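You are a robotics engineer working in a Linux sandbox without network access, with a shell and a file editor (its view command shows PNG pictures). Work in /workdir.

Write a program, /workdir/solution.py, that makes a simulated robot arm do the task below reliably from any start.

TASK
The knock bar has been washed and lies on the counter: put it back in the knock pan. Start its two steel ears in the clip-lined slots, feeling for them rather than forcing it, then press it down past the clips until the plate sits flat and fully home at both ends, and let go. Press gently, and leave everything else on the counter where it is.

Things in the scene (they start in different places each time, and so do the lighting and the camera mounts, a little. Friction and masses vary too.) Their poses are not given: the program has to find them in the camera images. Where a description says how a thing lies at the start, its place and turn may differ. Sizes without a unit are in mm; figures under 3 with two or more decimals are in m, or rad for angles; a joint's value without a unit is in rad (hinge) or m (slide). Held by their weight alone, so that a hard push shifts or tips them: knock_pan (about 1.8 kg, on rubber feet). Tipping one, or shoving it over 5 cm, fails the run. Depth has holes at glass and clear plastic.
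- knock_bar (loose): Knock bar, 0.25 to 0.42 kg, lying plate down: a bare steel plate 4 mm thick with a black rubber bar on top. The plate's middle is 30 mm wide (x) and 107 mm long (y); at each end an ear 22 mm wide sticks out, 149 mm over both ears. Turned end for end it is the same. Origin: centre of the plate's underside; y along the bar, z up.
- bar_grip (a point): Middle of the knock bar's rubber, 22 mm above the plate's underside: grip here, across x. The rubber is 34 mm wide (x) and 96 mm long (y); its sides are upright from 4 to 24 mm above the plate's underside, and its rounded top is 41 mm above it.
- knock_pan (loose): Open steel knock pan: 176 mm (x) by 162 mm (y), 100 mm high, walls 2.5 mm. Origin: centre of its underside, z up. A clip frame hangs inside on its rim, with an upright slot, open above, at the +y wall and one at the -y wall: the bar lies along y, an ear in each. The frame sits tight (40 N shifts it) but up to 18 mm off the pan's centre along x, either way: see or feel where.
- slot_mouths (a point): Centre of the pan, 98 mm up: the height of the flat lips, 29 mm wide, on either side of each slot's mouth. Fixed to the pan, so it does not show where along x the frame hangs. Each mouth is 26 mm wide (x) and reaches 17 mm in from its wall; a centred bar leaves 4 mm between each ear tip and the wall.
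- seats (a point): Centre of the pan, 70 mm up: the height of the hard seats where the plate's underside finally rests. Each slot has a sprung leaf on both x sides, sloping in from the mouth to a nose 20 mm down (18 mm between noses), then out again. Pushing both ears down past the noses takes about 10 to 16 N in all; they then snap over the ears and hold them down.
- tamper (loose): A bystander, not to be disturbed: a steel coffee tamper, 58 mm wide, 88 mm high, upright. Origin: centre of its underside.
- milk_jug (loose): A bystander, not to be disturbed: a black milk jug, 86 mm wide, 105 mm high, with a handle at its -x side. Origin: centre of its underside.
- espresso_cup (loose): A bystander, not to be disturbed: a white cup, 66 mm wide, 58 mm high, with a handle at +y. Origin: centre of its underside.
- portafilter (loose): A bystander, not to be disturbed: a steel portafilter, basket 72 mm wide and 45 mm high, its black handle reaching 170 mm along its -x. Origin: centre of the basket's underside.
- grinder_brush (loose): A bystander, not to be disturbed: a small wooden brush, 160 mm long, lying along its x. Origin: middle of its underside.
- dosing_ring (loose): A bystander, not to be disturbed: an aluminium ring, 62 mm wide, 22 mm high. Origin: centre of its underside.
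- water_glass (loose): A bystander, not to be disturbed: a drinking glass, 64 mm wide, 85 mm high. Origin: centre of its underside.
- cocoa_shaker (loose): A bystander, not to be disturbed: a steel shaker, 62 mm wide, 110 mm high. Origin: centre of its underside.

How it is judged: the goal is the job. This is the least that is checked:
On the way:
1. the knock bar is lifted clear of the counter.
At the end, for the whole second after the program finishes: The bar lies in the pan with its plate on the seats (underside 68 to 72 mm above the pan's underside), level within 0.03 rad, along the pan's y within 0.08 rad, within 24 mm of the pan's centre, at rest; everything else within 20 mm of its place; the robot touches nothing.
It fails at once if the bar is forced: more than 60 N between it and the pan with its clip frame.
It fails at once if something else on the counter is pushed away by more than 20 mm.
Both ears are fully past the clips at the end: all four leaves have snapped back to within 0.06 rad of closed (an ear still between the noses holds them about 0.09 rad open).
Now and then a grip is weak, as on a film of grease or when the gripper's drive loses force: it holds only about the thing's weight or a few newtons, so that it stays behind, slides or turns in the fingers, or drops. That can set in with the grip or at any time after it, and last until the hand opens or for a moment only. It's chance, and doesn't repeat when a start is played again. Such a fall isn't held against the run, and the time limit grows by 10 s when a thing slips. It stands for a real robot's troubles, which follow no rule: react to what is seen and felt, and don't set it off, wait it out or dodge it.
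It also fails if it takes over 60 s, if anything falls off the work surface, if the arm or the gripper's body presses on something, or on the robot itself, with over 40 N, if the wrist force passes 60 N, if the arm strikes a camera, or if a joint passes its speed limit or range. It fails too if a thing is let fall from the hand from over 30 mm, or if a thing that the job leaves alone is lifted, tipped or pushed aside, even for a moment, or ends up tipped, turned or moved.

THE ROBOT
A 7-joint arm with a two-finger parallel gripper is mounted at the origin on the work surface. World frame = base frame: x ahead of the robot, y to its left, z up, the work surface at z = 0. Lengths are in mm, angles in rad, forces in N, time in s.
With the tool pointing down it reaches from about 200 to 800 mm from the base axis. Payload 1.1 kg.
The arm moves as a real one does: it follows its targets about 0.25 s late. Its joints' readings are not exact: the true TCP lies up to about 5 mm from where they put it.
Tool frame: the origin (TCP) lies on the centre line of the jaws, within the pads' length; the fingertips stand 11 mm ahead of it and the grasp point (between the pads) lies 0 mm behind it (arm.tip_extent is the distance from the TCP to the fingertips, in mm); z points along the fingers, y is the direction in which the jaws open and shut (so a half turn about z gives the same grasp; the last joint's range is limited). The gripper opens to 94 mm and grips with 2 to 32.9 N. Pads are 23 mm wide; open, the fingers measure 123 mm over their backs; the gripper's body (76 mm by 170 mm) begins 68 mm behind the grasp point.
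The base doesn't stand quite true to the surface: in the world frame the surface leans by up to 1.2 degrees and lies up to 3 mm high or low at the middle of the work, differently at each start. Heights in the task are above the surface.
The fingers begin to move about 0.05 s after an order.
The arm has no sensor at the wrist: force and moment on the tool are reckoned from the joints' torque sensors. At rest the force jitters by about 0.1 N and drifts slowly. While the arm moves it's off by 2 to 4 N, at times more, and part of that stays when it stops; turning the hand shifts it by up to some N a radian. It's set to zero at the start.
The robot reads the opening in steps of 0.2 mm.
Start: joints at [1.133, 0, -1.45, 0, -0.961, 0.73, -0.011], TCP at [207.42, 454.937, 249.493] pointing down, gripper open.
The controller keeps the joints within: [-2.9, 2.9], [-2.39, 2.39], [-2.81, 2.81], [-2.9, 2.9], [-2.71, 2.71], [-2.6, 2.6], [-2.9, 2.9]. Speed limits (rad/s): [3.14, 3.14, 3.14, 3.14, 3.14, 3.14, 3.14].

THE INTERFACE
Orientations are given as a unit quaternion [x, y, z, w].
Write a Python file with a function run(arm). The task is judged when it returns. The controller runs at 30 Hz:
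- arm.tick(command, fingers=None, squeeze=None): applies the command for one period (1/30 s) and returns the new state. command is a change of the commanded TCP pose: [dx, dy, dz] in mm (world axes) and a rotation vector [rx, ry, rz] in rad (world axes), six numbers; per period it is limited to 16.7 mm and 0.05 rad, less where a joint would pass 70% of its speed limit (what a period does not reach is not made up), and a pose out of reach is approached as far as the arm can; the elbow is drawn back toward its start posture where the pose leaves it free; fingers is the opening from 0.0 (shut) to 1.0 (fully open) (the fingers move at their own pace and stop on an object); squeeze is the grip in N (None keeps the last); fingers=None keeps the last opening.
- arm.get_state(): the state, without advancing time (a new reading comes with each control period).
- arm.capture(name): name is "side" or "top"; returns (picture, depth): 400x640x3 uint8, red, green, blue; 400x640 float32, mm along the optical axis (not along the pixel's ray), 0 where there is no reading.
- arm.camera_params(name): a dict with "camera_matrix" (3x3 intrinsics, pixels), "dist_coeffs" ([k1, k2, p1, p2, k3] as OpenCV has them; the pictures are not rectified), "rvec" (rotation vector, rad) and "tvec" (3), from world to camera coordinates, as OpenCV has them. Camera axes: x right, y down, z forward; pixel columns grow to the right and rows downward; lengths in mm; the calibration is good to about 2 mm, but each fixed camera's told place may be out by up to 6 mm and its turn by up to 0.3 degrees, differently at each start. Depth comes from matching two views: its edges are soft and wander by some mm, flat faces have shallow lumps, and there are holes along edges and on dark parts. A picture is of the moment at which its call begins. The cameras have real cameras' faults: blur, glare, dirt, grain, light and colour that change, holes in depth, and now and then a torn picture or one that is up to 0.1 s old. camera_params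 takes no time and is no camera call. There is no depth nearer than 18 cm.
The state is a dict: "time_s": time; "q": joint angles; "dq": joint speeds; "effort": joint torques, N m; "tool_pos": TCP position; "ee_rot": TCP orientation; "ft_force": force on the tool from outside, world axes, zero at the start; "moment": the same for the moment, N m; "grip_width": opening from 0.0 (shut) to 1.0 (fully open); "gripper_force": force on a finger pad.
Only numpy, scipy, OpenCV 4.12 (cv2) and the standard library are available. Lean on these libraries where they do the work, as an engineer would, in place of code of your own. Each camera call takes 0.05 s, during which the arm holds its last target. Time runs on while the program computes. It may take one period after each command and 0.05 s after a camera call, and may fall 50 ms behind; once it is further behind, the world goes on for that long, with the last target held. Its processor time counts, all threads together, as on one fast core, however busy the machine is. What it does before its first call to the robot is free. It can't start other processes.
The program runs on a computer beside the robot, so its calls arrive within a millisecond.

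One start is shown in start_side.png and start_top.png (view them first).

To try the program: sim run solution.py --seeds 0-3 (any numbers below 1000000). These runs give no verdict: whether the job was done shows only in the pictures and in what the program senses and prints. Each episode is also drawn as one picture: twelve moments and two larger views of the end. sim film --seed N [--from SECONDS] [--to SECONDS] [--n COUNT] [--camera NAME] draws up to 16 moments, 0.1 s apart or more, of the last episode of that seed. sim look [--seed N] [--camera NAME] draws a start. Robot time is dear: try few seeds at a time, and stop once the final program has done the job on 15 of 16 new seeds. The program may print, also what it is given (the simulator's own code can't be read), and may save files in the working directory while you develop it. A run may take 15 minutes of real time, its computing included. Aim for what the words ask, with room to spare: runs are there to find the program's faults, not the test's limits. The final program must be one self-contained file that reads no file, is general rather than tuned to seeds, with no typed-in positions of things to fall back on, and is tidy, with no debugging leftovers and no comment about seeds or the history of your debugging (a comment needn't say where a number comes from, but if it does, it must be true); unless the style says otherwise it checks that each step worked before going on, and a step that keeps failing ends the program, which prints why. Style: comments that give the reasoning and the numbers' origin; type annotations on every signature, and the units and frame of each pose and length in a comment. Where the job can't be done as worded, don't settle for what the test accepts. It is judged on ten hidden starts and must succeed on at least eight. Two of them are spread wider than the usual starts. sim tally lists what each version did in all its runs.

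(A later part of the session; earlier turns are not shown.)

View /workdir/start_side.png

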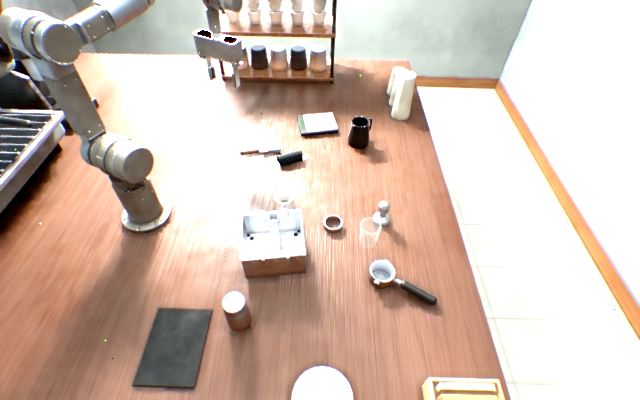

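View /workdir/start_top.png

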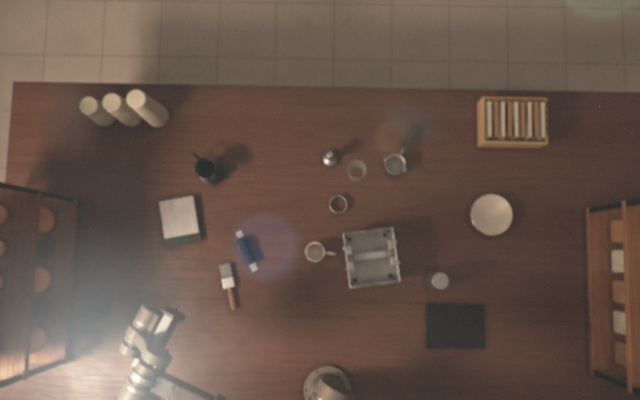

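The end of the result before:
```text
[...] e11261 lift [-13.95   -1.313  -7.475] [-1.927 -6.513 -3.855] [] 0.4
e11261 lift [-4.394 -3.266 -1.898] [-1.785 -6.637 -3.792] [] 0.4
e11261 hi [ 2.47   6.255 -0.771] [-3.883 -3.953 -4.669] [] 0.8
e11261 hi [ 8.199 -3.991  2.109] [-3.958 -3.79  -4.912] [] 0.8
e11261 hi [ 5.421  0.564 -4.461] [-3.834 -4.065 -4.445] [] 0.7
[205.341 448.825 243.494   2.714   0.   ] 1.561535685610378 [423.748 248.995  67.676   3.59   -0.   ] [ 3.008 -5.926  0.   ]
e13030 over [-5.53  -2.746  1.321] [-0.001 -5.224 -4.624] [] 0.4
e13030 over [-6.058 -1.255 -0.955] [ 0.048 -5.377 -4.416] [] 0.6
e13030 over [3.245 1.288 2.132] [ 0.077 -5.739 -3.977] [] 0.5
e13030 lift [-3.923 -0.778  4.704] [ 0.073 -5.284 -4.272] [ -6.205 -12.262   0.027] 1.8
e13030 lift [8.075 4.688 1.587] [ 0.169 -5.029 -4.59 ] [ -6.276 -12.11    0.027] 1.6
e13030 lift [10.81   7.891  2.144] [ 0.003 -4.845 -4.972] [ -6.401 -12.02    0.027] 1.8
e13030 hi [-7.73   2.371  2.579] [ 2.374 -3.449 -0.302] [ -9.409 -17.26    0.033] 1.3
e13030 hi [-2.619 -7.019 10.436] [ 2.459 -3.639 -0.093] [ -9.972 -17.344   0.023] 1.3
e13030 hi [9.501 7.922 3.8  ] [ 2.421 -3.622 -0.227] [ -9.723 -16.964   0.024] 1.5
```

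```bash
cd /workdir; mkdir -p rec; cat > devtail.py <<'E'

import pickle as _pk, sys as _sys
np.set_printoptions(suppress=True,linewidth=170,precision=2)
_log=[];_shots=[];_ev=[]
def _wrap(obj,name,fn):
    old=getattr(obj,name)
    def new(*a,**k):
        r=old(*a,**k);fn(r,*a,**k);return r
    setattr(obj,name,new)
def _say(h,*a): print('%5.1f'%h.state['time_s'],*a)
_wrap(Camera,'look',lambda r,c,*a:_shots.append((c.name,c.picture.astype(np.uint8),np.nan_to_num(c.depth*20).clip(0,65000).astype(np.uint16),c.arm.get_state())))
_wrap(Hand,'tick',lambda r,h,*a:_log.append(dict(h.state,goal=h.goal.copy(),pos=h.position(),bias=h.bias)))
_wrap(Hand,'calibrate',lambda r,h,*a:(_say(h,'cal bias',h.bias,'inhand',r),_ev.append((len(_shots)-1,h.goal.copy(),h.bias,r))))
_wrap(Hand,'feel_down',lambda r,h,z,v,l,u:(r or l>20) and _say(h,'feel',r,l,'rel seat',relative(slot_pose(h,h.scene),h.position()),'dF',h.state['ft_force']-u))
_wrap(Scene,'update',lambda r,s:print('      seen bar',s.bar,'rel seat',relative(s.seat(),s.bar[:3]),'dyaw %.3f'%(half_turn_near(s.bar[3],s.pan[3])-s.pan[3])))
_wrap(Scene,'_fit_pan',lambda r,s,*a:print('      pan',s.pan,round(s.frame_x,1),r))
_run=run
def run(arm):
    try:_run(arm)
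    finally:
        p={c+'_p':arm.camera_params(c) for c in('top','side')};n='%d'%abs(p['top_p']['tvec'][0]*1000);print('rec',n)
        _pk.dump((p,_log,_shots,_ev),open(f'rec/{n}.pkl','wb'))
E
cat solution.py devtail.py > dev.py; sim run dev.py --seeds 0-3
```

```text
seed 0: stopped at 41.98 s: the program stopped with an error, or used up its computing time (41.98 s, 4.26 s of it while the program computed)
  peaks (forces smoothed over 0.04 s; joint_speed as a share of its limit): {'wrist_N': 23.5, 'joint_speed': 0.44}
  printed:
    Traceback (most recent call last):
      File "/workdir/dev.py", line 799, in run
        try:_run(arm)
            ~~~~^^^^^
      File "/workdir/dev.py", line 773, in run
        withdraw(hand, scene)
        ~~~~~~~~^^^^^^^^^^^^^
      File "/workdir/dev.py", line 744, in withdraw
        scene.update()
        ~~~~~~~~~~~~^^
      File "/workdir/dev.py", line 788, in new
        r=old(*a,**k);fn(r,*a,**k);return r
      File "/workdir/dev.py", line 409, in update
        along = np.linalg.svd(rubber[:, :2] - middle[:2], full_matrices=False)[2][0]
                ~~~~~~~~~~~~~^^^^^^^^^^^^^^^^^^^^^^^^^^^^^^^^^^^^^^^^^^^^^^^^^
    numpy.linalg.LinAlgError: SVD did not converge
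          pan [ 448.67 -221.51   -3.43   -0.49    0.  ] 15.1 [-5.79 -1.7   0.  ]
      4.5 cal bias [-2.15 -6.95 -2.86] inhand []
    Setback at 8.4 s: the bar slipped out of the fingers.
          seen bar [642.12 120.29   0.     2.23   0.  ] rel seat [ -3.36 392.58 -66.57] dyaw -0.425
          pan [ 448.73 -221.59   -3.35   -0.49    0.  ] 15.0 [-0.05 -0.24  0.  ]
     15.8 cal bias [-1.8  -6.38 -3.25] inhand []
     23.0 cal bias [-3.55 -3.84 -4.59] inhand [  2.98 -23.44   0.05]
     30.5 feel True 24.0 rel seat [-0.57 -1.18 22.29] dF [-2.83  2.28 24.12]
     34.3 feel True 17.0 rel seat [ -0.88 -29.76  53.43] dF [-4.27  1.5  17.34]
     37.7 feel True 17.0 rel seat [-0.7  30.63 53.25] dF [-2.92  0.68 17.91]
    rec 11261
seed 1: stopped at 28.79 s: the program stopped with an error, or used up its computing time (28.79 s, 2.09 s of it while the program computed)
  peaks (forces smoothed over 0.04 s; joint_speed as a share of its limit): {'wrist_N': 21.71, 'joint_speed': 0.67}
  printed:
    Traceback (most recent call last):
      File "/workdir/dev.py", line 799, in run
        try:_run(arm)
            ~~~~^^^^^
      File "/workdir/dev.py", line 773, in run
        withdraw(hand, scene)
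        ~~~~~~~~^^^^^^^^^^^^^
      File "/workdir/dev.py", line 744, in withdraw
        scene.update()
        ~~~~~~~~~~~~^^
      File "/workdir/dev.py", line 788, in new
        r=old(*a,**k);fn(r,*a,**k);return r
      File "/workdir/dev.py", line 409, in update
        along = np.linalg.svd(rubber[:, :2] - middle[:2], full_matrices=False)[2][0]
                ~~~~~~~~~~~~~^^^^^^^^^^^^^^^^^^^^^^^^^^^^^^^^^^^^^^^^^^^^^^^^^
    numpy.linalg.LinAlgError: SVD did not converge
          pan [438.72 256.19  -2.39   0.45   0.  ] -16.6 [  6.12 -11.75   0.  ]
      5.1 cal bias [-0.1  -4.71 -4.69] inhand []
     12.4 cal bias [ 2.35 -4.02  1.  ] inhand [ -3.77 -27.33   0.03]
     19.0 feel True 24.0 rel seat [-2.46  1.27 27.54] dF [-5.76 -6.21 24.78]
     22.5 feel True 17.0 rel seat [ -0.84 -33.83  56.76] dF [-2.98 -2.79 17.19]
     25.6 feel True 17.0 rel seat [-1.03 26.32 57.02] dF [-2.39 -1.96 17.04]
    Setback at 26.1 s: the ends stand 4.8 and 5.0 mm above the seats.
    rec 13030
seed 2: stopped at 29.67 s: the program stopped with an error, or used up its computing time (29.67 s, 2.21 s of it while the program computed)
  peaks (forces smoothed over 0.04 s; joint_speed as a share of its limit): {'wrist_N': 22.61, 'joint_speed': 0.58}
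  printed:
    Traceback (most recent call last):
      File "/workdir/dev.py", line 799, in run
        try:_run(arm)
            ~~~~^^^^^
      File "/workdir/dev.py", line 773, in run
        withdraw(hand, scene)
        ~~~~~~~~^^^^^^^^^^^^^
      File "/workdir/dev.py", line 744, in withdraw
        scene.update()
        ~~~~~~~~~~~~^^
      File "/workdir/dev.py", line 788, in new
        r=old(*a,**k);fn(r,*a,**k);return r
      File "/workdir/dev.py", line 409, in update
        along = np.linalg.svd(rubber[:, :2] - middle[:2], full_matrices=False)[2][0]
                ~~~~~~~~~~~~~^^^^^^^^^^^^^^^^^^^^^^^^^^^^^^^^^^^^^^^^^^^^^^^^^
    numpy.linalg.LinAlgError: SVD did not converge
          pan [ 595.08 -226.17   -1.91   -0.4     0.  ] 5.6 [-2.61  7.77  0.  ]
      4.2 cal bias [4.64 6.1  1.65] inhand []
     11.6 cal bias [4.2  3.03 3.59] inhand [ -1.95 -27.52   0.06]
     18.3 feel True 24.0 rel seat [-1.11  3.81 27.23] dF [-9.52  3.84 25.04]
     21.9 feel True 17.0 rel seat [ -1.93 -29.88  55.7 ] dF [-4.21  1.44 17.93]
     25.1 feel True 17.0 rel seat [-1.8  30.38 55.82] dF [-2.79  0.72 17.27]
    rec 23932
seed 3: stopped at 27.05 s: the program stopped with an error, or used up its computing time (27.05 s, 1.18 s of it while the program computed)
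  peaks (forces smoothed over 0.04 s; joint_speed as a share of its limit): {'wrist_N': 21.68, 'joint_speed': 0.62}
  printed:
    Traceback (most recent call last):
      File "/workdir/dev.py", line 799, in run
        try:_run(arm)
            ~~~~^^^^^
      File "/workdir/dev.py", line 773, in run
        withdraw(hand, scene)
        ~~~~~~~~^^^^^^^^^^^^^
      File "/workdir/dev.py", line 744, in withdraw
        scene.update()
        ~~~~~~~~~~~~^^
      File "/workdir/dev.py", line 788, in new
        r=old(*a,**k);fn(r,*a,**k);return r
      File "/workdir/dev.py", line 409, in update
        along = np.linalg.svd(rubber[:, :2] - middle[:2], full_matrices=False)[2][0]
                ~~~~~~~~~~~~~^^^^^^^^^^^^^^^^^^^^^^^^^^^^^^^^^^^^^^^^^^^^^^^^^
    numpy.linalg.LinAlgError: SVD did not converge
          pan [540.41 138.25  -2.21   0.08   0.  ] -14.1 [2.48 7.3  0.  ]
      4.5 cal bias [0.48 1.41 8.64] inhand []
     10.8 cal bias [2.59 1.41 5.5 ] inhand [  2.14 -20.03   0.03]
     16.8 feel True 24.0 rel seat [ 0.43 -3.35 21.62] dF [-8.43 -2.41 24.34]
     20.4 feel True 17.0 rel seat [ -0.11 -32.27  55.58] dF [-6.79  0.38 17.09]
     23.7 feel True 17.0 rel seat [-0.29 27.88 55.25] dF [-2.94 -0.1  17.48]
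    rec 4952
seed 0 drawn, picture: /workdir/pics/film_10_0.png
seed 1 drawn, picture: /workdir/pics/film_10_1.png
seed 2 drawn, picture: /workdir/pics/film_10_2.png
seed 3 drawn, picture: /workdir/pics/film_10_3.png
4 run
```

View /workdir/pics/film_10_1.png

```bash
cd /workdir; cat > lg.py <<'E'
import pickle,sys,numpy as np
np.set_printoptions(suppress=True,linewidth=190,precision=2)
p,L,sh,ev=pickle.load(open(f'rec/{sys.argv[1]}.pkl','rb'));a,b,n=map(float,sys.argv[2:5])
for s in [s for s in L if a<s['time_s']<b][::int(n)]: print('%.2f'%s['time_s'],s['pos'],s['goal'][:3]-s['pos'],s['ft_force'],s['moment'],'%.1f %.1f'%(s['grip_width']*94,s['gripper_force']))
E
python3 lg.py 13030 5 9.5 3; echo; python3 lg.py 13030 14.5 26.3 3; echo;python3 lg.py 11261 6.5 8.6 2
```

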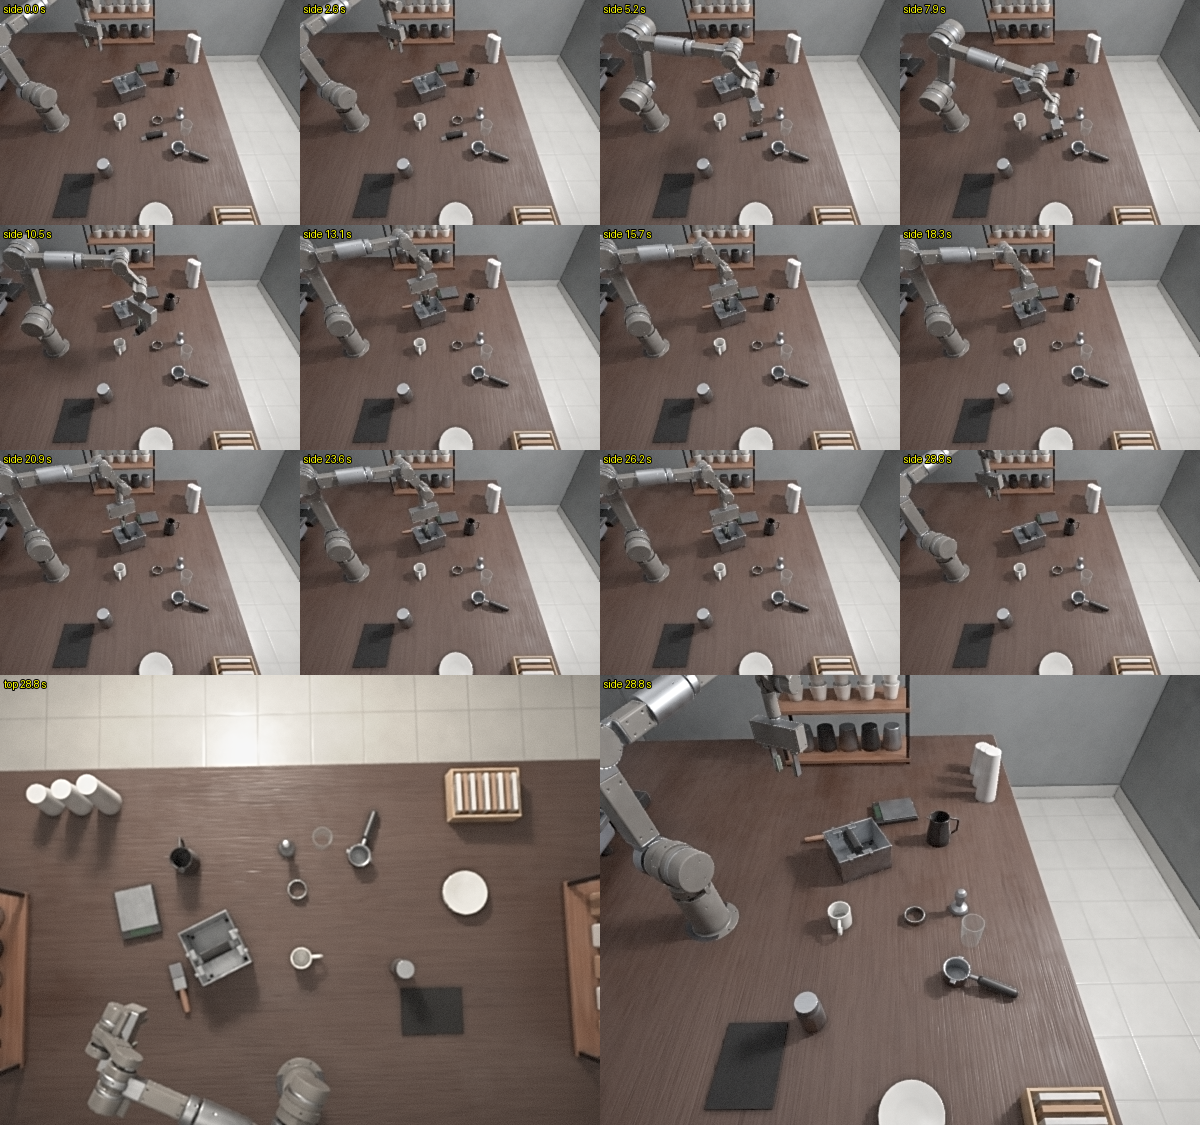

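```text
5.08 [ 599.75 -105.65  155.35] [ 1.93 -3.43 -1.35] [-3.3   0.15  0.04] [-0.    0.07  0.03] 60.1 0.0
5.29 [ 596.63 -104.61  150.62] [ 2.68 -3.61 -0.13] [-3.28  0.48  0.39] [-0.    0.11 -0.03] 60.1 0.0
5.39 [ 596.78 -104.66  150.81] [ 4.11 -4.13  2.02] [-3.21  0.42  0.5 ] [ 0.03  0.13 -0.01] 60.1 0.0
5.49 [ 597.4  -104.9   151.84] [ 4.28 -4.18  2.16] [-3.33  0.11  0.37] [0.01 0.12 0.01] 60.1 0.0
5.59 [ 598.58 -105.31  153.42] [  3.1   -3.77 -10.42] [-3.59  0.33  0.58] [ 0.02  0.13 -0.01] 60.1 0.0
5.69 [ 599.59 -105.64  152.66] [  2.09  -3.44 -20.66] [-3.95  0.44  0.67] [ 0.02  0.15 -0.02] 60.1 0.0
5.79 [ 602.49 -106.22  149.53] [ -0.81  -2.86 -28.53] [-2.84 -0.52  1.8 ] [0.   0.15 0.06] 60.1 0.0
5.89 [ 602.65 -106.27  140.16] [ -0.97  -2.81 -30.16] [-3.11  0.91  0.44] [ 0.03  0.09 -0.07] 60.1 0.0
5.99 [ 601.19 -106.01  127.78] [  0.49  -3.07 -28.78] [-4.83  0.4   0.89] [ 0.02  0.19 -0.  ] 60.1 0.0
6.09 [ 600.46 -105.88  115.91] [  1.22  -3.2  -27.91] [-1.67  0.93  0.4 ] [ 0.03  0.08 -0.08] 60.1 0.0
6.19 [ 600.22 -105.84  104.64] [  1.46  -3.24 -27.64] [-3.73  0.6  -0.44] [ 0.01  0.08 -0.03] 60.1 0.0
6.29 [ 600.12 -105.82   93.55] [  1.57  -3.27 -27.55] [-4.33  1.59 -0.28] [ 0.04  0.08 -0.1 ] 60.1 0.0
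6.39 [ 600.05 -105.81   82.5 ] [  1.63  -3.27 -27.5 ] [-4.24  0.62  1.21] [ 0.04  0.2  -0.02] 60.1 0.0
6.49 [ 600.02 -105.8    71.46] [  1.66  -3.29 -23.12] [-0.5  -0.38 -0.07] [-0.01  0.02  0.02] 60.1 0.0
6.59 [ 599.76 -105.75   61.  ] [  1.93  -3.33 -17.17] [-0.95  0.77 -0.05] [ 0.04  0.04 -0.08] 60.1 0.0
6.69 [ 599.55 -105.72   53.21] [  2.13  -3.37 -13.87] [-2.17  1.25  1.16] [ 0.03  0.15 -0.11] 60.1 0.0
6.79 [ 599.81 -105.76   47.67] [  1.87  -3.32 -12.84] [-1.71  0.63  0.42] [ 0.04  0.06 -0.04] 60.1 0.0
6.89 [ 600.   -105.79   42.88] [  1.69  -3.29 -12.55] [-1.98  1.19  0.25] [ 0.05  0.05 -0.08] 60.1 0.0
6.99 [ 600.02 -105.78   38.21] [  1.67  -3.3  -12.38] [-0.22  1.19  1.17] [ 0.05  0.1  -0.11] 60.1 0.0
7.09 [ 599.97 -105.76   33.55] [ 1.71 -3.32 -9.85] [-1.55 -0.13  0.3 ] [-0.    0.07  0.03] 60.1 0.0
7.19 [ 599.79 -105.75   29.28] [ 1.9  -3.33 -8.07] [-2.53 -0.27  0.17] [0.01 0.09 0.05] 60.1 0.0
7.29 [ 599.77 -105.74   26.21] [ 1.91 -3.34 -7.04] [-3.08 -0.33  0.66] [0.01 0.15 0.05] 60.1 0.0
7.39 [ 599.88 -105.75   23.69] [ 1.8  -3.33 -4.69] [-3.   -0.76  1.  ] [0.02 0.15 0.09] 60.1 0.0
7.49 [ 599.78 -105.75   21.8 ] [ 1.91 -3.34 -2.8 ] [-3.96  0.32  0.78] [0.03 0.17 0.01] 60.1 0.0
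7.59 [ 599.73 -106.08   20.91] [ 1.95 -3.   -1.91] [-3.63  0.23  0.93] [0.01 0.17 0.01] 60.1 0.0
7.69 [ 599.81 -106.13   20.64] [ 1.87 -2.96 -1.64] [-3.32  0.27  0.77] [ 0.01  0.15 -0.02] 60.1 0.0
7.79 [ 599.87 -106.14   20.53] [ 1.81 -2.94 -1.53] [-3.1   0.17  1.11] [ 0.03  0.18 -0.  ] 59.1 0.0
7.89 [ 599.99 -106.32   20.46] [ 1.7  -2.76 -1.46] [-2.58 -5.9   0.03] [-0.59  0.14  0.04] 44.4 0.5
7.99 [ 600.05 -106.4    20.47] [ 1.63 -2.68 -1.47] [-2.44 -0.65  2.31] [-0.04  0.23  0.06] 33.7 32.9
8.09 [ 600.07 -106.41   20.47] [ 1.61 -2.68 -1.47] [-2.6  -0.91  2.31] [-0.1   0.2   0.04] 33.7 32.9
8.19 [ 600.07 -106.41   20.48] [ 1.61 -2.68 -1.48] [-2.62 -0.77  2.21] [-0.12  0.22  0.06] 33.7 32.9
8.29 [ 600.06 -106.41   20.47] [ 1.62 -2.68 -1.47] [-2.6  -0.83  2.27] [-0.12  0.22  0.04] 33.7 32.9
8.39 [ 600.06 -106.4    20.47] [ 1.63 -2.68 -1.01] [-2.54 -0.94  2.23] [-0.11  0.23  0.04] 33.7 32.9
8.49 [ 600.05 -106.4    20.46] [ 1.63 -2.68  5.72] [-2.5  -0.84  2.2 ] [-0.11  0.22  0.05] 33.7 32.9
8.59 [ 600.06 -106.4    20.47] [ 1.62 -2.68 19.71] [-2.36 -0.91  2.28] [-0.11  0.19  0.05] 33.7 32.9
8.69 [ 597.5  -105.92   20.67] [ 4.18 -3.16 39.09] [-1.77 -0.32 -2.76] [-0.01 -0.13  0.04] 33.7 32.9
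8.79 [ 592.29 -105.04   28.62] [ 9.39 -4.04 53.95] [-3.75  1.94 -5.39] [ 0.06  0.2  -0.12] 33.7 32.9
8.89 [ 595.78 -105.72   49.15] [ 5.9  -3.36 56.71] [-2.97  0.98 -3.78] [ 0.04  0.08 -0.06] 33.7 32.9
8.99 [ 599.01 -106.38   74.26] [ 2.67 -2.7  52.55] [-1.89  1.33 -4.66] [ 0.03 -0.09 -0.09] 33.7 32.9
9.09 [ 600.23 -106.66   98.28] [ 1.45 -2.42 44.62] [-1.54 -0.57 -4.01] [-0.02 -0.04  0.08] 33.7 32.9
9.19 [ 600.58 -106.8   119.38] [ 1.1  -2.28 32.8 ] [-2.2   0.79 -2.14] [ 0.03  0.16 -0.05] 33.7 32.9
9.29 [ 600.67 -106.87  136.09] [ 1.02 -2.22 17.91] [-3.03  2.99 -3.43] [ 0.05  0.03 -0.21] 33.7 32.9
9.39 [ 600.56 -106.87  146.82] [ 1.12 -2.21  7.18] [-3.02  0.36 -3.78] [-0.03  0.01 -0.03] 33.7 32.9
9.49 [ 600.14 -106.29  151.55] [ 1.11 -1.93  2.45] [-1.63 -0.2  -4.16] [ 0.   -0.01  0.06] 33.7 32.9

14.53 [424.09 248.02 138.88] [ 1.73 -3.2  -6.53] [ 0.82  4.   -4.56] [ 0.14 -0.06  0.12] 33.7 32.9
14.62 [424.08 247.98 136.61] [ 1.74 -3.16 -6.26] [ 1.77  4.61 -4.34] [ 0.14 -0.09  0.2 ] 33.7 32.9
14.72 [424.09 247.95 134.5 ] [ 1.73 -3.13 -5.82] [ 2.2   4.13 -3.54] [ 0.05 -0.1   0.27] 33.7 32.9
14.82 [424.08 247.91 132.48] [ 1.74 -3.09 -4.79] [ 2.11  4.2  -3.37] [ 0.04 -0.13  0.21] 33.7 32.9
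14.93 [424.05 247.86 130.8 ] [ 1.77 -3.04 -4.11] [ 1.02  4.96 -3.36] [ 0.07 -0.07  0.15] 33.7 32.9
15.03 [424.08 247.86 129.53] [ 1.75 -3.04 -3.85] [ 1.58  3.55 -3.58] [ 0.04 -0.09  0.18] 33.7 32.9
15.12 [424.12 247.85 128.46] [ 1.7  -3.03 -3.77] [ 1.04  2.92 -2.73] [-0.07 -0.1   0.13] 33.7 32.9
15.22 [424.14 247.85 127.43] [ 1.68 -3.03 -3.74] [ 1.33  3.15 -3.8 ] [ 0.05 -0.11  0.16] 33.7 32.9
15.32 [424.14 247.82 126.39] [ 1.68 -3.   -3.7 ] [ 1.46  3.21 -4.26] [ 0.1  -0.08  0.15] 33.7 32.9
15.43 [424.15 247.82 125.38] [ 1.67 -2.99 -3.7 ] [ 1.86  3.12 -3.76] [ 0.04 -0.08  0.19] 33.7 32.9
15.53 [424.13 247.79 124.36] [ 1.69 -2.97 -3.68] [ 1.8   2.92 -4.04] [ 0.05 -0.08  0.2 ] 33.7 32.9
15.62 [424.16 247.78 123.36] [ 1.67 -2.96 -3.68] [ 1.29  2.61 -4.5 ] [ 0.09 -0.08  0.15] 33.7 32.9
15.72 [424.15 247.79 122.36] [ 1.68 -2.97 -3.68] [ 1.11  2.53 -4.26] [ 0.04 -0.08  0.12] 33.7 32.9
15.82 [423.97 248.12 121.37] [ 1.85 -3.3  -3.69] [ 0.69  3.51 -4.72] [ 0.12 -0.05  0.11] 33.7 32.9
15.93 [423.97 248.1  120.36] [ 1.85 -3.28 -3.67] [ 0.01  3.79 -4.7 ] [ 0.14 -0.04  0.07] 33.7 32.9
16.02 [423.98 248.09 119.36] [ 1.84 -3.27 -3.68] [-0.34  2.95 -3.82] [ 0.05 -0.03  0.02] 33.7 32.9
16.12 [423.88 248.01 118.34] [ 1.94 -3.19 -3.66] [ 0.04  2.38 -3.61] [-0.01 -0.01  0.05] 33.7 32.9
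16.23 [423.78 247.94 117.31] [ 2.05 -3.12 -3.63] [-0.45  2.33 -3.15] [-0.04  0.05 -0.  ] 33.7 32.9
16.32 [423.67 247.87 116.28] [ 2.15 -3.05 -3.6 ] [-0.38  2.92 -3.29] [-0.07  0.07 -0.  ] 33.7 32.9
16.43 [423.57 247.79 115.25] [ 2.26 -2.97 -3.57] [-0.53  1.6  -2.84] [-0.15  0.14 -0.  ] 33.7 32.9
16.52 [423.46 247.71 114.22] [ 2.36 -2.89 -3.53] [-1.06  2.36 -2.77] [-0.16  0.21 -0.03] 33.7 32.9
16.62 [423.37 247.65 113.2 ] [ 2.46 -2.83 -3.52] [-1.64  2.53 -2.01] [-0.24  0.28 -0.03] 33.7 32.9
16.73 [423.35 247.63 112.25] [ 2.47 -2.81 -3.56] [-2.69  2.17 -0.65] [-0.37  0.39 -0.13] 33.7 32.9
16.82 [423.37 247.61 111.47] [ 2.45 -2.79 -3.78] [-3.2   1.4   0.06] [-0.42  0.5  -0.09] 33.7 32.9
16.93 [423.38 247.61 110.57] [ 2.44 -2.79 -3.88] [-3.39  1.48  0.73] [-0.47  0.59  0.06] 33.7 32.9
17.02 [423.39 247.57 109.61] [ 2.43 -2.75 -3.92] [-4.09  0.62  1.89] [-0.57  0.7   0.15] 33.7 32.9
17.12 [423.31 247.52 108.51] [ 2.51 -2.7  -3.83] [-4.43  1.16  2.32] [-0.57  0.79  0.27] 33.7 32.9
17.23 [423.34 247.52 107.5 ] [ 2.48 -2.7  -3.82] [-4.29  1.96  2.86] [-0.5   0.84  0.29] 33.7 32.9
17.32 [423.42 247.55 106.61] [ 2.4  -2.73 -3.93] [-3.99  1.38  2.89] [-0.48  0.84  0.31] 33.7 32.9
17.43 [423.53 247.58 105.72] [ 2.3  -2.76 -4.03] [-3.54  1.23  3.19] [-0.44  0.85  0.31] 33.7 32.9
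17.52 [423.65 247.64 104.98] [ 2.17 -2.82 -4.29] [-3.73  1.09  4.62] [-0.47  0.91  0.29] 33.7 32.9
17.62 [423.73 247.64 104.04] [ 2.09 -2.82 -4.35] [-3.3   1.22  2.82] [-0.44  0.83  0.29] 33.7 32.9
17.73 [423.75 247.65 102.74] [ 2.07 -2.83 -4.06] [-3.1   2.34  2.1 ] [-0.29  0.83  0.29] 33.7 32.9
17.82 [423.82 247.66 101.56] [ 2.   -2.84 -3.88] [-2.93  2.86  2.15] [-0.32  0.81  0.29] 33.7 32.9
17.93 [423.51 247.5   99.66] [ 2.31 -2.68 -2.97] [-2.49  2.94 -0.64] [0.01 0.8  0.18] 33.7 32.9
18.02 [423.75 247.62  98.92] [ 2.07 -2.79 -3.24] [-3.75  2.79  1.01] [-0.02  0.98  0.15] 33.7 32.9
18.12 [423.86 247.67  98.29] [ 1.97 -2.85 -3.61] [-3.88  2.6   0.87] [-0.14  0.97  0.17] 33.7 32.9
18.23 [423.92 247.71  97.6 ] [ 1.9  -2.89 -3.91] [-4.63  2.05  3.67] [-0.33  1.01  0.15] 33.7 32.9
18.32 [424.02 247.74  97.12] [ 1.81 -2.92 -4.44] [-5.05  1.88  5.88] [-0.44  1.07  0.18] 33.7 32.9
18.43 [423.87 247.59  95.75] [ 1.95 -2.77 -4.07] [-4.89  2.23 -0.42] [-0.6   0.75  0.29] 33.7 32.9
18.52 [424.24 247.74  95.26] [ 1.59 -2.92 -4.58] [-5.23  0.71  8.39] [-0.76  1.    0.26] 33.7 32.9
18.62 [425.   248.1   95.28] [ 0.82 -3.28 -5.6 ] [-3.64  0.51  5.97] [-0.77  0.75  0.17] 33.7 32.9
18.73 [425.67 248.45  95.22] [ 0.16 -3.63 -6.53] [-3.91 -0.31 13.61] [-0.9   1.01  0.27] 33.7 32.9
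18.82 [425.68 248.46  95.19] [ 0.15 -3.64 -7.51] [-4.74 -0.95 16.95] [-1.    1.22  0.27] 33.7 32.9
18.93 [426.29 248.78  95.16] [-0.47 -3.96 -8.48] [-4.63 -1.14 19.36] [-1.01  1.24  0.25] 33.7 32.9
19.02 [427.05 249.21  94.77] [-1.23 -4.39  0.38] [-1.12  0.47  4.79] [-0.26  0.51  0.17] 34.5 1.8
19.12 [428.81 250.05  92.55] [-2.99 -5.23  2.6 ] [ 1.48  1.37 -0.21] [-0.   -0.06  0.18] 49.4 0.0
19.23 [427.61 249.41  92.58] [-1.79 -4.59  2.57] [2.62 2.03 0.62] [-0.01 -0.11  0.23] 58.7 0.0
19.32 [425.23 248.18  92.31] [ 0.59 -3.36  2.84] [ 2.99  2.49 -0.4 ] [ 0.09 -0.1   0.29] 59.8 0.0
19.43 [423.72 247.4   92.13] [ 2.1  -2.58  3.02] [ 3.65  2.54 -0.74] [ 0.13 -0.12  0.34] 59.9 0.0
19.52 [422.87 246.96  92.04] [ 2.95 -2.14  4.47] [ 3.37  1.74 -0.87] [ 0.07 -0.13  0.31] 60.1 0.0
19.62 [422.1  247.04  92.16] [ 3.72 -2.22 21.52] [ 2.84  2.2  -1.1 ] [ 0.1  -0.11  0.27] 60.1 0.0
19.73 [421.8  247.32  97.27] [ 4.02 -2.5  37.48] [ 1.44  2.83 -2.52] [ 0.19 -0.04  0.16] 60.1 0.0
19.82 [422.55 247.98 111.26] [ 3.27 -3.16 28.74] [ 1.42  1.91 -1.19] [ 0.11 -0.07  0.13] 60.1 0.0
19.93 [424.32 249.22 127.6 ] [ 1.5 -4.4 12.4] [ 1.81  3.32 -0.24] [ 0.15 -0.07  0.17] 60.1 0.0
20.02 [424.73 249.6  136.63] [ 1.09 -4.78  3.37] [ 1.81  3.19 -0.14] [ 0.11 -0.09  0.19] 60.1 0.0
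20.12 [423.95 249.23 139.36] [-1.88  3.39  0.64] [ 1.62  3.41 -1.12] [ 0.17 -0.05  0.19] 50.4 0.0
20.23 [423.25 249.45 140.13] [-8.7  18.78 -0.13] [ 1.5   2.21 -1.08] [ 0.1  -0.06  0.15] 31.3 0.0
20.32 [420.43 255.44 141.54] [-9.64 20.59 -1.54] [ 2.32  2.72 -1.91] [ 0.18 -0.1   0.2 ] 11.1 0.0
20.43 [415.42 266.21 143.87] [-4.63  9.82 -3.87] [ 2.76  3.61 -1.83] [ 0.25 -0.06  0.27] 1.4 0.0
20.52 [411.45 274.08 144.61] [-0.66  1.95 -4.61] [2.8  2.83 1.04] [ 0.01 -0.1   0.26] 0.5 0.0
20.62 [409.25 277.27 143.34] [ 1.54 -1.24 -4.54] [2.76 1.24 0.94] [-0.06 -0.1   0.25] 0.5 0.0
20.73 [408.31 278.19 141.95] [ 2.48 -2.16 -4.35] [1.83 1.04 2.04] [-0.16 -0.11  0.18] 0.5 0.0
20.82 [408.3  278.6  140.99] [ 2.49 -2.57 -4.59] [1.8  0.99 1.77] [-0.12 -0.09  0.16] 0.5 0.0
20.93 [408.75 278.98 140.39] [ 2.04 -2.95 -5.19] [1.56 1.28 1.04] [-0.05 -0.07  0.13] 0.5 0.0
21.02 [409.51 279.55 139.91] [ 1.28 -3.52 -5.91] [2.07 1.42 1.1 ] [-0.07 -0.1   0.18] 0.5 0.0
21.12 [410.36 280.15 139.49] [ 0.43 -4.12 -6.69] [1.79 0.79 0.72] [-0.02 -0.1   0.15] 0.5 0.0
21.23 [410.86 280.52 138.66] [-0.07 -4.49 -7.06] [2.83 1.04 0.4 ] [-0.01 -0.11  0.26] 0.5 0.0
21.32 [410.06 280.02 136.36] [ 0.73 -3.99 -5.96] [2.37 2.6  0.73] [-0.01 -0.09  0.24] 0.5 0.0
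21.43 [409.47 279.64 134.24] [ 1.32 -3.61 -5.04] [1.93 2.74 0.96] [-0.01 -0.07  0.2 ] 0.5 0.0
21.52 [409.22 279.48 132.62] [ 1.57 -3.45 -4.62] [2.12 3.27 1.17] [-0.03 -0.1   0.21] 0.5 0.0
21.62 [409.1  279.39 131.21] [ 1.69 -3.36 -4.41] [2.06 2.81 0.99] [-0.02 -0.08  0.22] 0.5 0.0
21.73 [409.02 279.36 129.9 ] [ 1.77 -3.33 -4.3 ] [1.61 3.16 0.96] [ 0.01 -0.09  0.17] 0.5 0.0
21.82 [408.99 279.32 128.64] [ 1.8  -3.29 -4.24] [2.43 3.79 1.3 ] [-0.01 -0.1   0.25] 0.5 0.0
21.93 [408.95 279.31 127.39] [ 1.84 -3.28 -4.19] [1.34 3.37 1.08] [-0.01 -0.07  0.14] 0.5 0.0
22.02 [408.95 279.29 126.17] [ 1.84 -3.26 -4.17] [1.76 3.1  0.19] [ 0.06 -0.06  0.18] 0.5 0.0
22.12 [408.94 279.28 124.95] [ 1.85 -3.25 -4.15] [1.79 3.1  0.32] [ 0.06 -0.08  0.18] 0.5 0.0
22.23 [409.14 279.4  124.6 ] [ 1.65 -3.37 -5.  ] [0.89 2.23 6.29] [-0.12  0.14  0.2 ] 0.5 2.8
22.32 [409.39 279.56 124.49] [ 1.4  -3.53 -6.09] [ 0.16  1.65 10.81] [-0.29  0.23  0.2 ] 0.5 5.0
22.43 [409.74 279.77 124.4 ] [ 1.05 -3.74 -7.2 ] [-0.5   0.87 14.8 ] [-0.42  0.32  0.18] 0.5 7.0
22.52 [410.27 280.03 124.35] [ 0.52 -4.    1.85] [-1.43  0.89 19.41] [-0.42  0.43  0.16] 0.5 8.9
22.62 [410.43 280.11 124.33] [ 0.35 -4.08  9.21] [-1.33  1.07 19.1 ] [-0.42  0.41  0.18] 0.5 8.8
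22.73 [409.71 279.7  124.41] [ 1.08 -3.67 15.12] [ 0.09  3.16 12.19] [-0.09  0.29  0.22] 0.5 5.7
22.82 [408.23 278.72 125.27] [ 2.56 -2.69 14.73] [3.05 3.41 0.51] [ 0.04 -0.12  0.29] 0.5 0.0
22.93 [406.96 277.92 128.91] [ 3.83 -1.89 11.09] [2.73 4.84 0.27] [ 0.07 -0.08  0.3 ] 0.5 0.0
23.02 [407.96 278.67 134.26] [ 2.83 -2.64  5.74] [0.98 5.01 0.63] [ 0.09 -0.06  0.15] 0.5 0.0
23.12 [408.57 279.11 137.78] [  6.03 -10.99   2.22] [1.34 4.28 0.7 ] [ 0.07 -0.05  0.15] 0.5 0.0
23.23 [408.55 279.13 139.45] [ 15.26 -30.13   0.55] [ 2.61  4.51 -0.  ] [ 0.13 -0.08  0.25] 0.5 0.0
23.32 [411.6  274.13 141.26] [ 21.42 -44.24  -1.26] [ 0.53  4.2  -0.51] [ 0.17 -0.01  0.13] 0.5 0.0
23.43 [420.06 260.83 143.77] [ 16.76 -38.86  -3.77] [ 3.04  4.39 -0.38] [ 0.15 -0.09  0.3 ] 0.5 0.0
23.52 [428.52 246.45 145.57] [  8.3  -24.48  -5.57] [ 2.2   4.64 -0.3 ] [ 0.19 -0.09  0.23] 0.5 0.0
23.62 [432.72 235.19 144.54] [  4.11 -13.21  -4.54] [ 2.1   3.16 -0.06] [ 0.08 -0.07  0.22] 0.5 0.0
23.73 [434.2  229.57 142.97] [ 2.62 -7.6  -4.17] [ 2.23  3.44 -0.43] [ 0.09 -0.06  0.24] 0.5 0.0
23.82 [434.72 227.12 141.89] [ 2.11 -5.15 -4.29] [ 3.4   2.83 -0.01] [ 0.08 -0.12  0.29] 0.5 0.0
23.93 [434.72 226.04 140.86] [ 2.11 -4.07 -4.46] [ 2.93  3.34 -0.57] [ 0.13 -0.09  0.29] 0.5 0.0
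24.02 [434.53 225.49 139.87] [ 2.3  -3.52 -4.67] [ 2.56  3.88 -0.56] [ 0.15 -0.08  0.26] 0.5 0.0
24.12 [434.3  225.18 138.93] [ 2.52 -3.21 -4.93] [ 2.32  3.05 -0.66] [ 0.13 -0.07  0.23] 0.5 0.0
24.23 [434.05 224.96 138.02] [ 2.78 -2.99 -5.22] [ 1.98  3.63 -0.21] [ 0.12 -0.07  0.21] 0.5 0.0
24.32 [434.11 224.93 137.2 ] [ 2.72 -2.96 -5.6 ] [1.65 3.7  0.22] [ 0.1  -0.06  0.19] 0.5 0.0
24.43 [434.74 225.21 136.53] [ 2.09 -3.24 -6.13] [ 1.37  3.93 -0.18] [ 0.1  -0.05  0.15] 0.5 0.0
24.52 [435.05 225.36 135.72] [ 1.77 -3.39 -6.52] [ 1.75  3.97 -0.29] [ 0.12 -0.05  0.19] 0.5 0.0
24.62 [435.08 225.35 133.84] [ 1.75 -3.38 -5.84] [ 2.32  3.88 -0.2 ] [ 0.1  -0.09  0.25] 0.5 0.0
24.73 [434.95 225.27 131.79] [ 1.88 -3.29 -4.99] [1.92 4.21 0.54] [ 0.05 -0.09  0.2 ] 0.5 0.0
24.82 [434.92 225.23 130.12] [ 1.9  -3.26 -4.52] [1.75 4.14 0.28] [ 0.06 -0.07  0.21] 0.5 0.0
24.93 [434.94 225.21 128.71] [ 1.88 -3.24 -4.31] [2.26 3.57 0.26] [ 0.05 -0.09  0.23] 0.5 0.0
25.02 [434.95 225.22 127.42] [ 1.87 -3.24 -4.22] [2.66 3.56 0.41] [ 0.04 -0.09  0.25] 0.5 0.0
25.12 [434.97 225.2  126.17] [ 1.85 -3.22 -4.17] [2.9  3.98 0.51] [ 0.06 -0.12  0.29] 0.5 0.0
25.23 [434.97 225.19 124.97] [ 1.85 -3.22 -4.17] [2.38 4.23 3.04] [ 0.01 -0.1   0.29] 0.5 1.1
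25.32 [435.25 225.31 124.82] [ 1.58 -3.34 -5.22] [1.58 3.58 8.15] [-0.15  0.12  0.28] 0.5 3.4
25.43 [435.57 225.47 124.72] [ 1.26 -3.5  -6.32] [ 0.33  2.89 12.24] [-0.24  0.27  0.25] 0.5 5.4
25.52 [435.99 225.66 124.64] [ 0.84 -3.68 -7.44] [ 0.    2.34 15.93] [-0.32  0.36  0.27] 0.5 7.4
25.62 [436.57 225.95 124.59] [ 0.25 -3.98  1.83] [-0.38  1.67 19.46] [-0.36  0.42  0.26] 0.5 9.3
25.73 [436.73 226.01 124.59] [ 0.1  -4.04  9.05] [-0.12  2.02 19.29] [-0.33  0.38  0.26] 0.5 9.2
25.82 [435.92 225.64 124.67] [ 0.91 -3.66 14.86] [ 0.28  3.34 12.08] [-0.15  0.22  0.23] 0.5 5.8
25.93 [434.22 224.82 125.48] [ 2.61 -2.84 14.52] [ 2.48  4.98 -0.66] [ 0.16 -0.11  0.24] 0.5 0.0
26.02 [432.83 224.17 129.05] [ 3.99 -2.19 10.95] [ 3.11  2.34 -1.06] [ 0.12 -0.09  0.29] 0.5 0.0
26.12 [433.9  224.77 134.32] [ 2.93 -2.8   5.68] [ 1.08  2.49 -1.38] [ 0.17 -0.04  0.12] 0.5 0.0
26.23 [434.55 225.14 137.79] [ 2.28 -3.16  2.21] [ 1.75  4.43 -1.46] [ 0.26 -0.05  0.23] 4.9 0.0

6.53 [649.75 120.22  35.09] [  1.76  -1.94 -10.92] [ 1.55 -0.88 -0.18] [-0.12 -0.26  0.06] 60.1 0.0
6.60 [649.71 120.18  32.  ] [ 1.8 -1.9 -9. ] [ 1.4  -0.61  0.17] [-0.13 -0.21  0.06] 60.1 0.0
6.67 [649.55 120.16  29.23] [ 1.96 -1.87 -8.02] [ 1.29  0.62 -0.11] [ 0.13 -0.21  0.08] 60.1 0.0
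6.73 [649.49 120.14  27.07] [ 2.02 -1.86 -7.45] [ 1.69  0.56 -0.74] [ 0.14 -0.25  0.08] 60.1 0.0
6.80 [649.58 120.17  25.3 ] [ 1.93 -1.88 -6.3 ] [ 0.16  0.73 -0.74] [ 0.16 -0.01  0.02] 60.1 0.0
6.87 [649.64 120.17  23.66] [ 1.87 -1.88 -4.66] [ 0.18  1.3  -1.25] [0.27 0.   0.03] 60.1 0.0
6.93 [649.58 120.16  22.28] [ 1.93 -1.87 -3.28] [ 0.72  1.04 -0.3 ] [ 0.19 -0.11  0.03] 60.1 0.0
7.00 [649.53 120.17  21.36] [ 1.98 -1.88 -2.36] [ 0.16  0.59 -0.8 ] [ 0.12 -0.01  0.02] 60.1 0.0
7.07 [649.49 120.49  20.86] [ 2.02 -2.2  -1.86] [ 0.13  0.39 -0.84] [ 0.11 -0.02  0.01] 60.1 0.0
7.13 [649.55 120.53  20.65] [ 1.96 -2.24 -1.65] [ 0.08  0.6  -0.57] [ 0.11 -0.01  0.01] 60.1 0.0
7.20 [649.61 120.54  20.54] [ 1.9  -2.25 -1.54] [ 0.34  0.88 -0.59] [ 0.15 -0.04  0.04] 60.1 0.0
7.27 [649.68 120.56  20.49] [ 1.83 -2.27 -1.49] [ 0.36  0.82 -0.69] [ 0.15 -0.06  0.06] 59.1 0.0
7.33 [649.71 120.56  20.42] [ 1.8  -2.27 -1.42] [ 0.41  0.52 -0.84] [ 0.1  -0.07  0.03] 50.4 0.0
7.40 [650.   120.53  20.4 ] [ 1.51 -2.25 -1.4 ] [ 1.41 -1.76 -0.55] [-0.25 -0.23  0.05] 37.9 0.7
7.47 [649.96 120.69  20.37] [ 1.55 -2.4  -1.37] [ 1.69 -1.08 -1.38] [-0.15 -0.3   0.04] 33.7 32.8
7.53 [649.95 120.69  20.36] [ 1.56 -2.4  -1.36] [ 1.58 -0.43 -1.26] [-0.05 -0.27  0.06] 33.7 32.9
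7.60 [649.95 120.7   20.37] [ 1.56 -2.41 -1.37] [ 1.59 -0.49 -1.21] [-0.06 -0.28  0.05] 33.7 32.9
7.67 [649.94 120.71  20.37] [ 1.57 -2.42 -1.37] [ 1.5  -0.15 -1.35] [ 0.   -0.26  0.08] 33.7 26.3
7.73 [649.93 120.71  20.37] [ 1.58 -2.42 -1.37] [ 1.52 -0.08 -1.16] [ 0.01 -0.24  0.1 ] 33.7 25.8
7.80 [649.93 120.72  20.37] [ 1.58 -2.43 -1.37] [ 1.57 -0.05 -1.22] [ 0.01 -0.26  0.1 ] 33.7 25.8
7.87 [649.94 120.71  20.38] [ 1.57 -2.43 -0.92] [ 1.09 -0.16 -0.88] [ 0.   -0.19  0.08] 33.7 25.8
7.93 [649.95 120.71  20.36] [ 1.56 -2.43  2.71] [ 0.94 -0.16 -0.78] [-0.   -0.12  0.08] 33.7 25.8
8.00 [649.95 120.71  20.37] [ 1.56 -2.43  9.73] [ 1.89  0.09 -1.1 ] [ 0.02 -0.33  0.07] 33.7 25.8
8.07 [649.74 120.67  20.36] [ 1.77 -2.39 19.82] [2.67 0.19 0.1 ] [ 0.05 -0.47  0.07] 33.7 25.8
8.13 [648.57 120.46  20.19] [ 2.94 -2.18 32.56] [3.81 0.28 0.51] [ 0.04 -0.63  0.08] 33.7 25.8
8.20 [644.45 119.79  21.54] [ 7.06 -1.5  45.6 ] [ 1.34 -0.69 -3.97] [-0.11 -0.27  0.06] 33.7 25.8
8.27 [642.84 119.6   28.55] [ 8.67 -1.32 54.03] [-0.15 -0.64 -4.61] [-0.12 -0.02  0.  ] 33.7 25.8
8.33 [644.59 120.27  42.06] [ 6.92 -1.98 56.17] [-2.34  0.58 17.47] [0.26 0.46 0.01] 29.0 26.8
8.43 [649.44 121.23  67.66] [ 2.07 -2.95 38.2 ] [ 1.56 -1.91 -0.68] [-0.2  -0.22  0.03] 6.3 0.0
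8.50 [649.67 121.54  82.2 ] [ 1.84 -3.26 23.66] [ 2.48  0.14 -0.59] [ 0.09 -0.37  0.13] 15.2 0.0
8.57 [650.39 121.86  93.38] [ 1.12 -3.57 12.48] [1.45 0.17 0.17] [ 0.03 -0.21  0.06] 27.7 0.0
```

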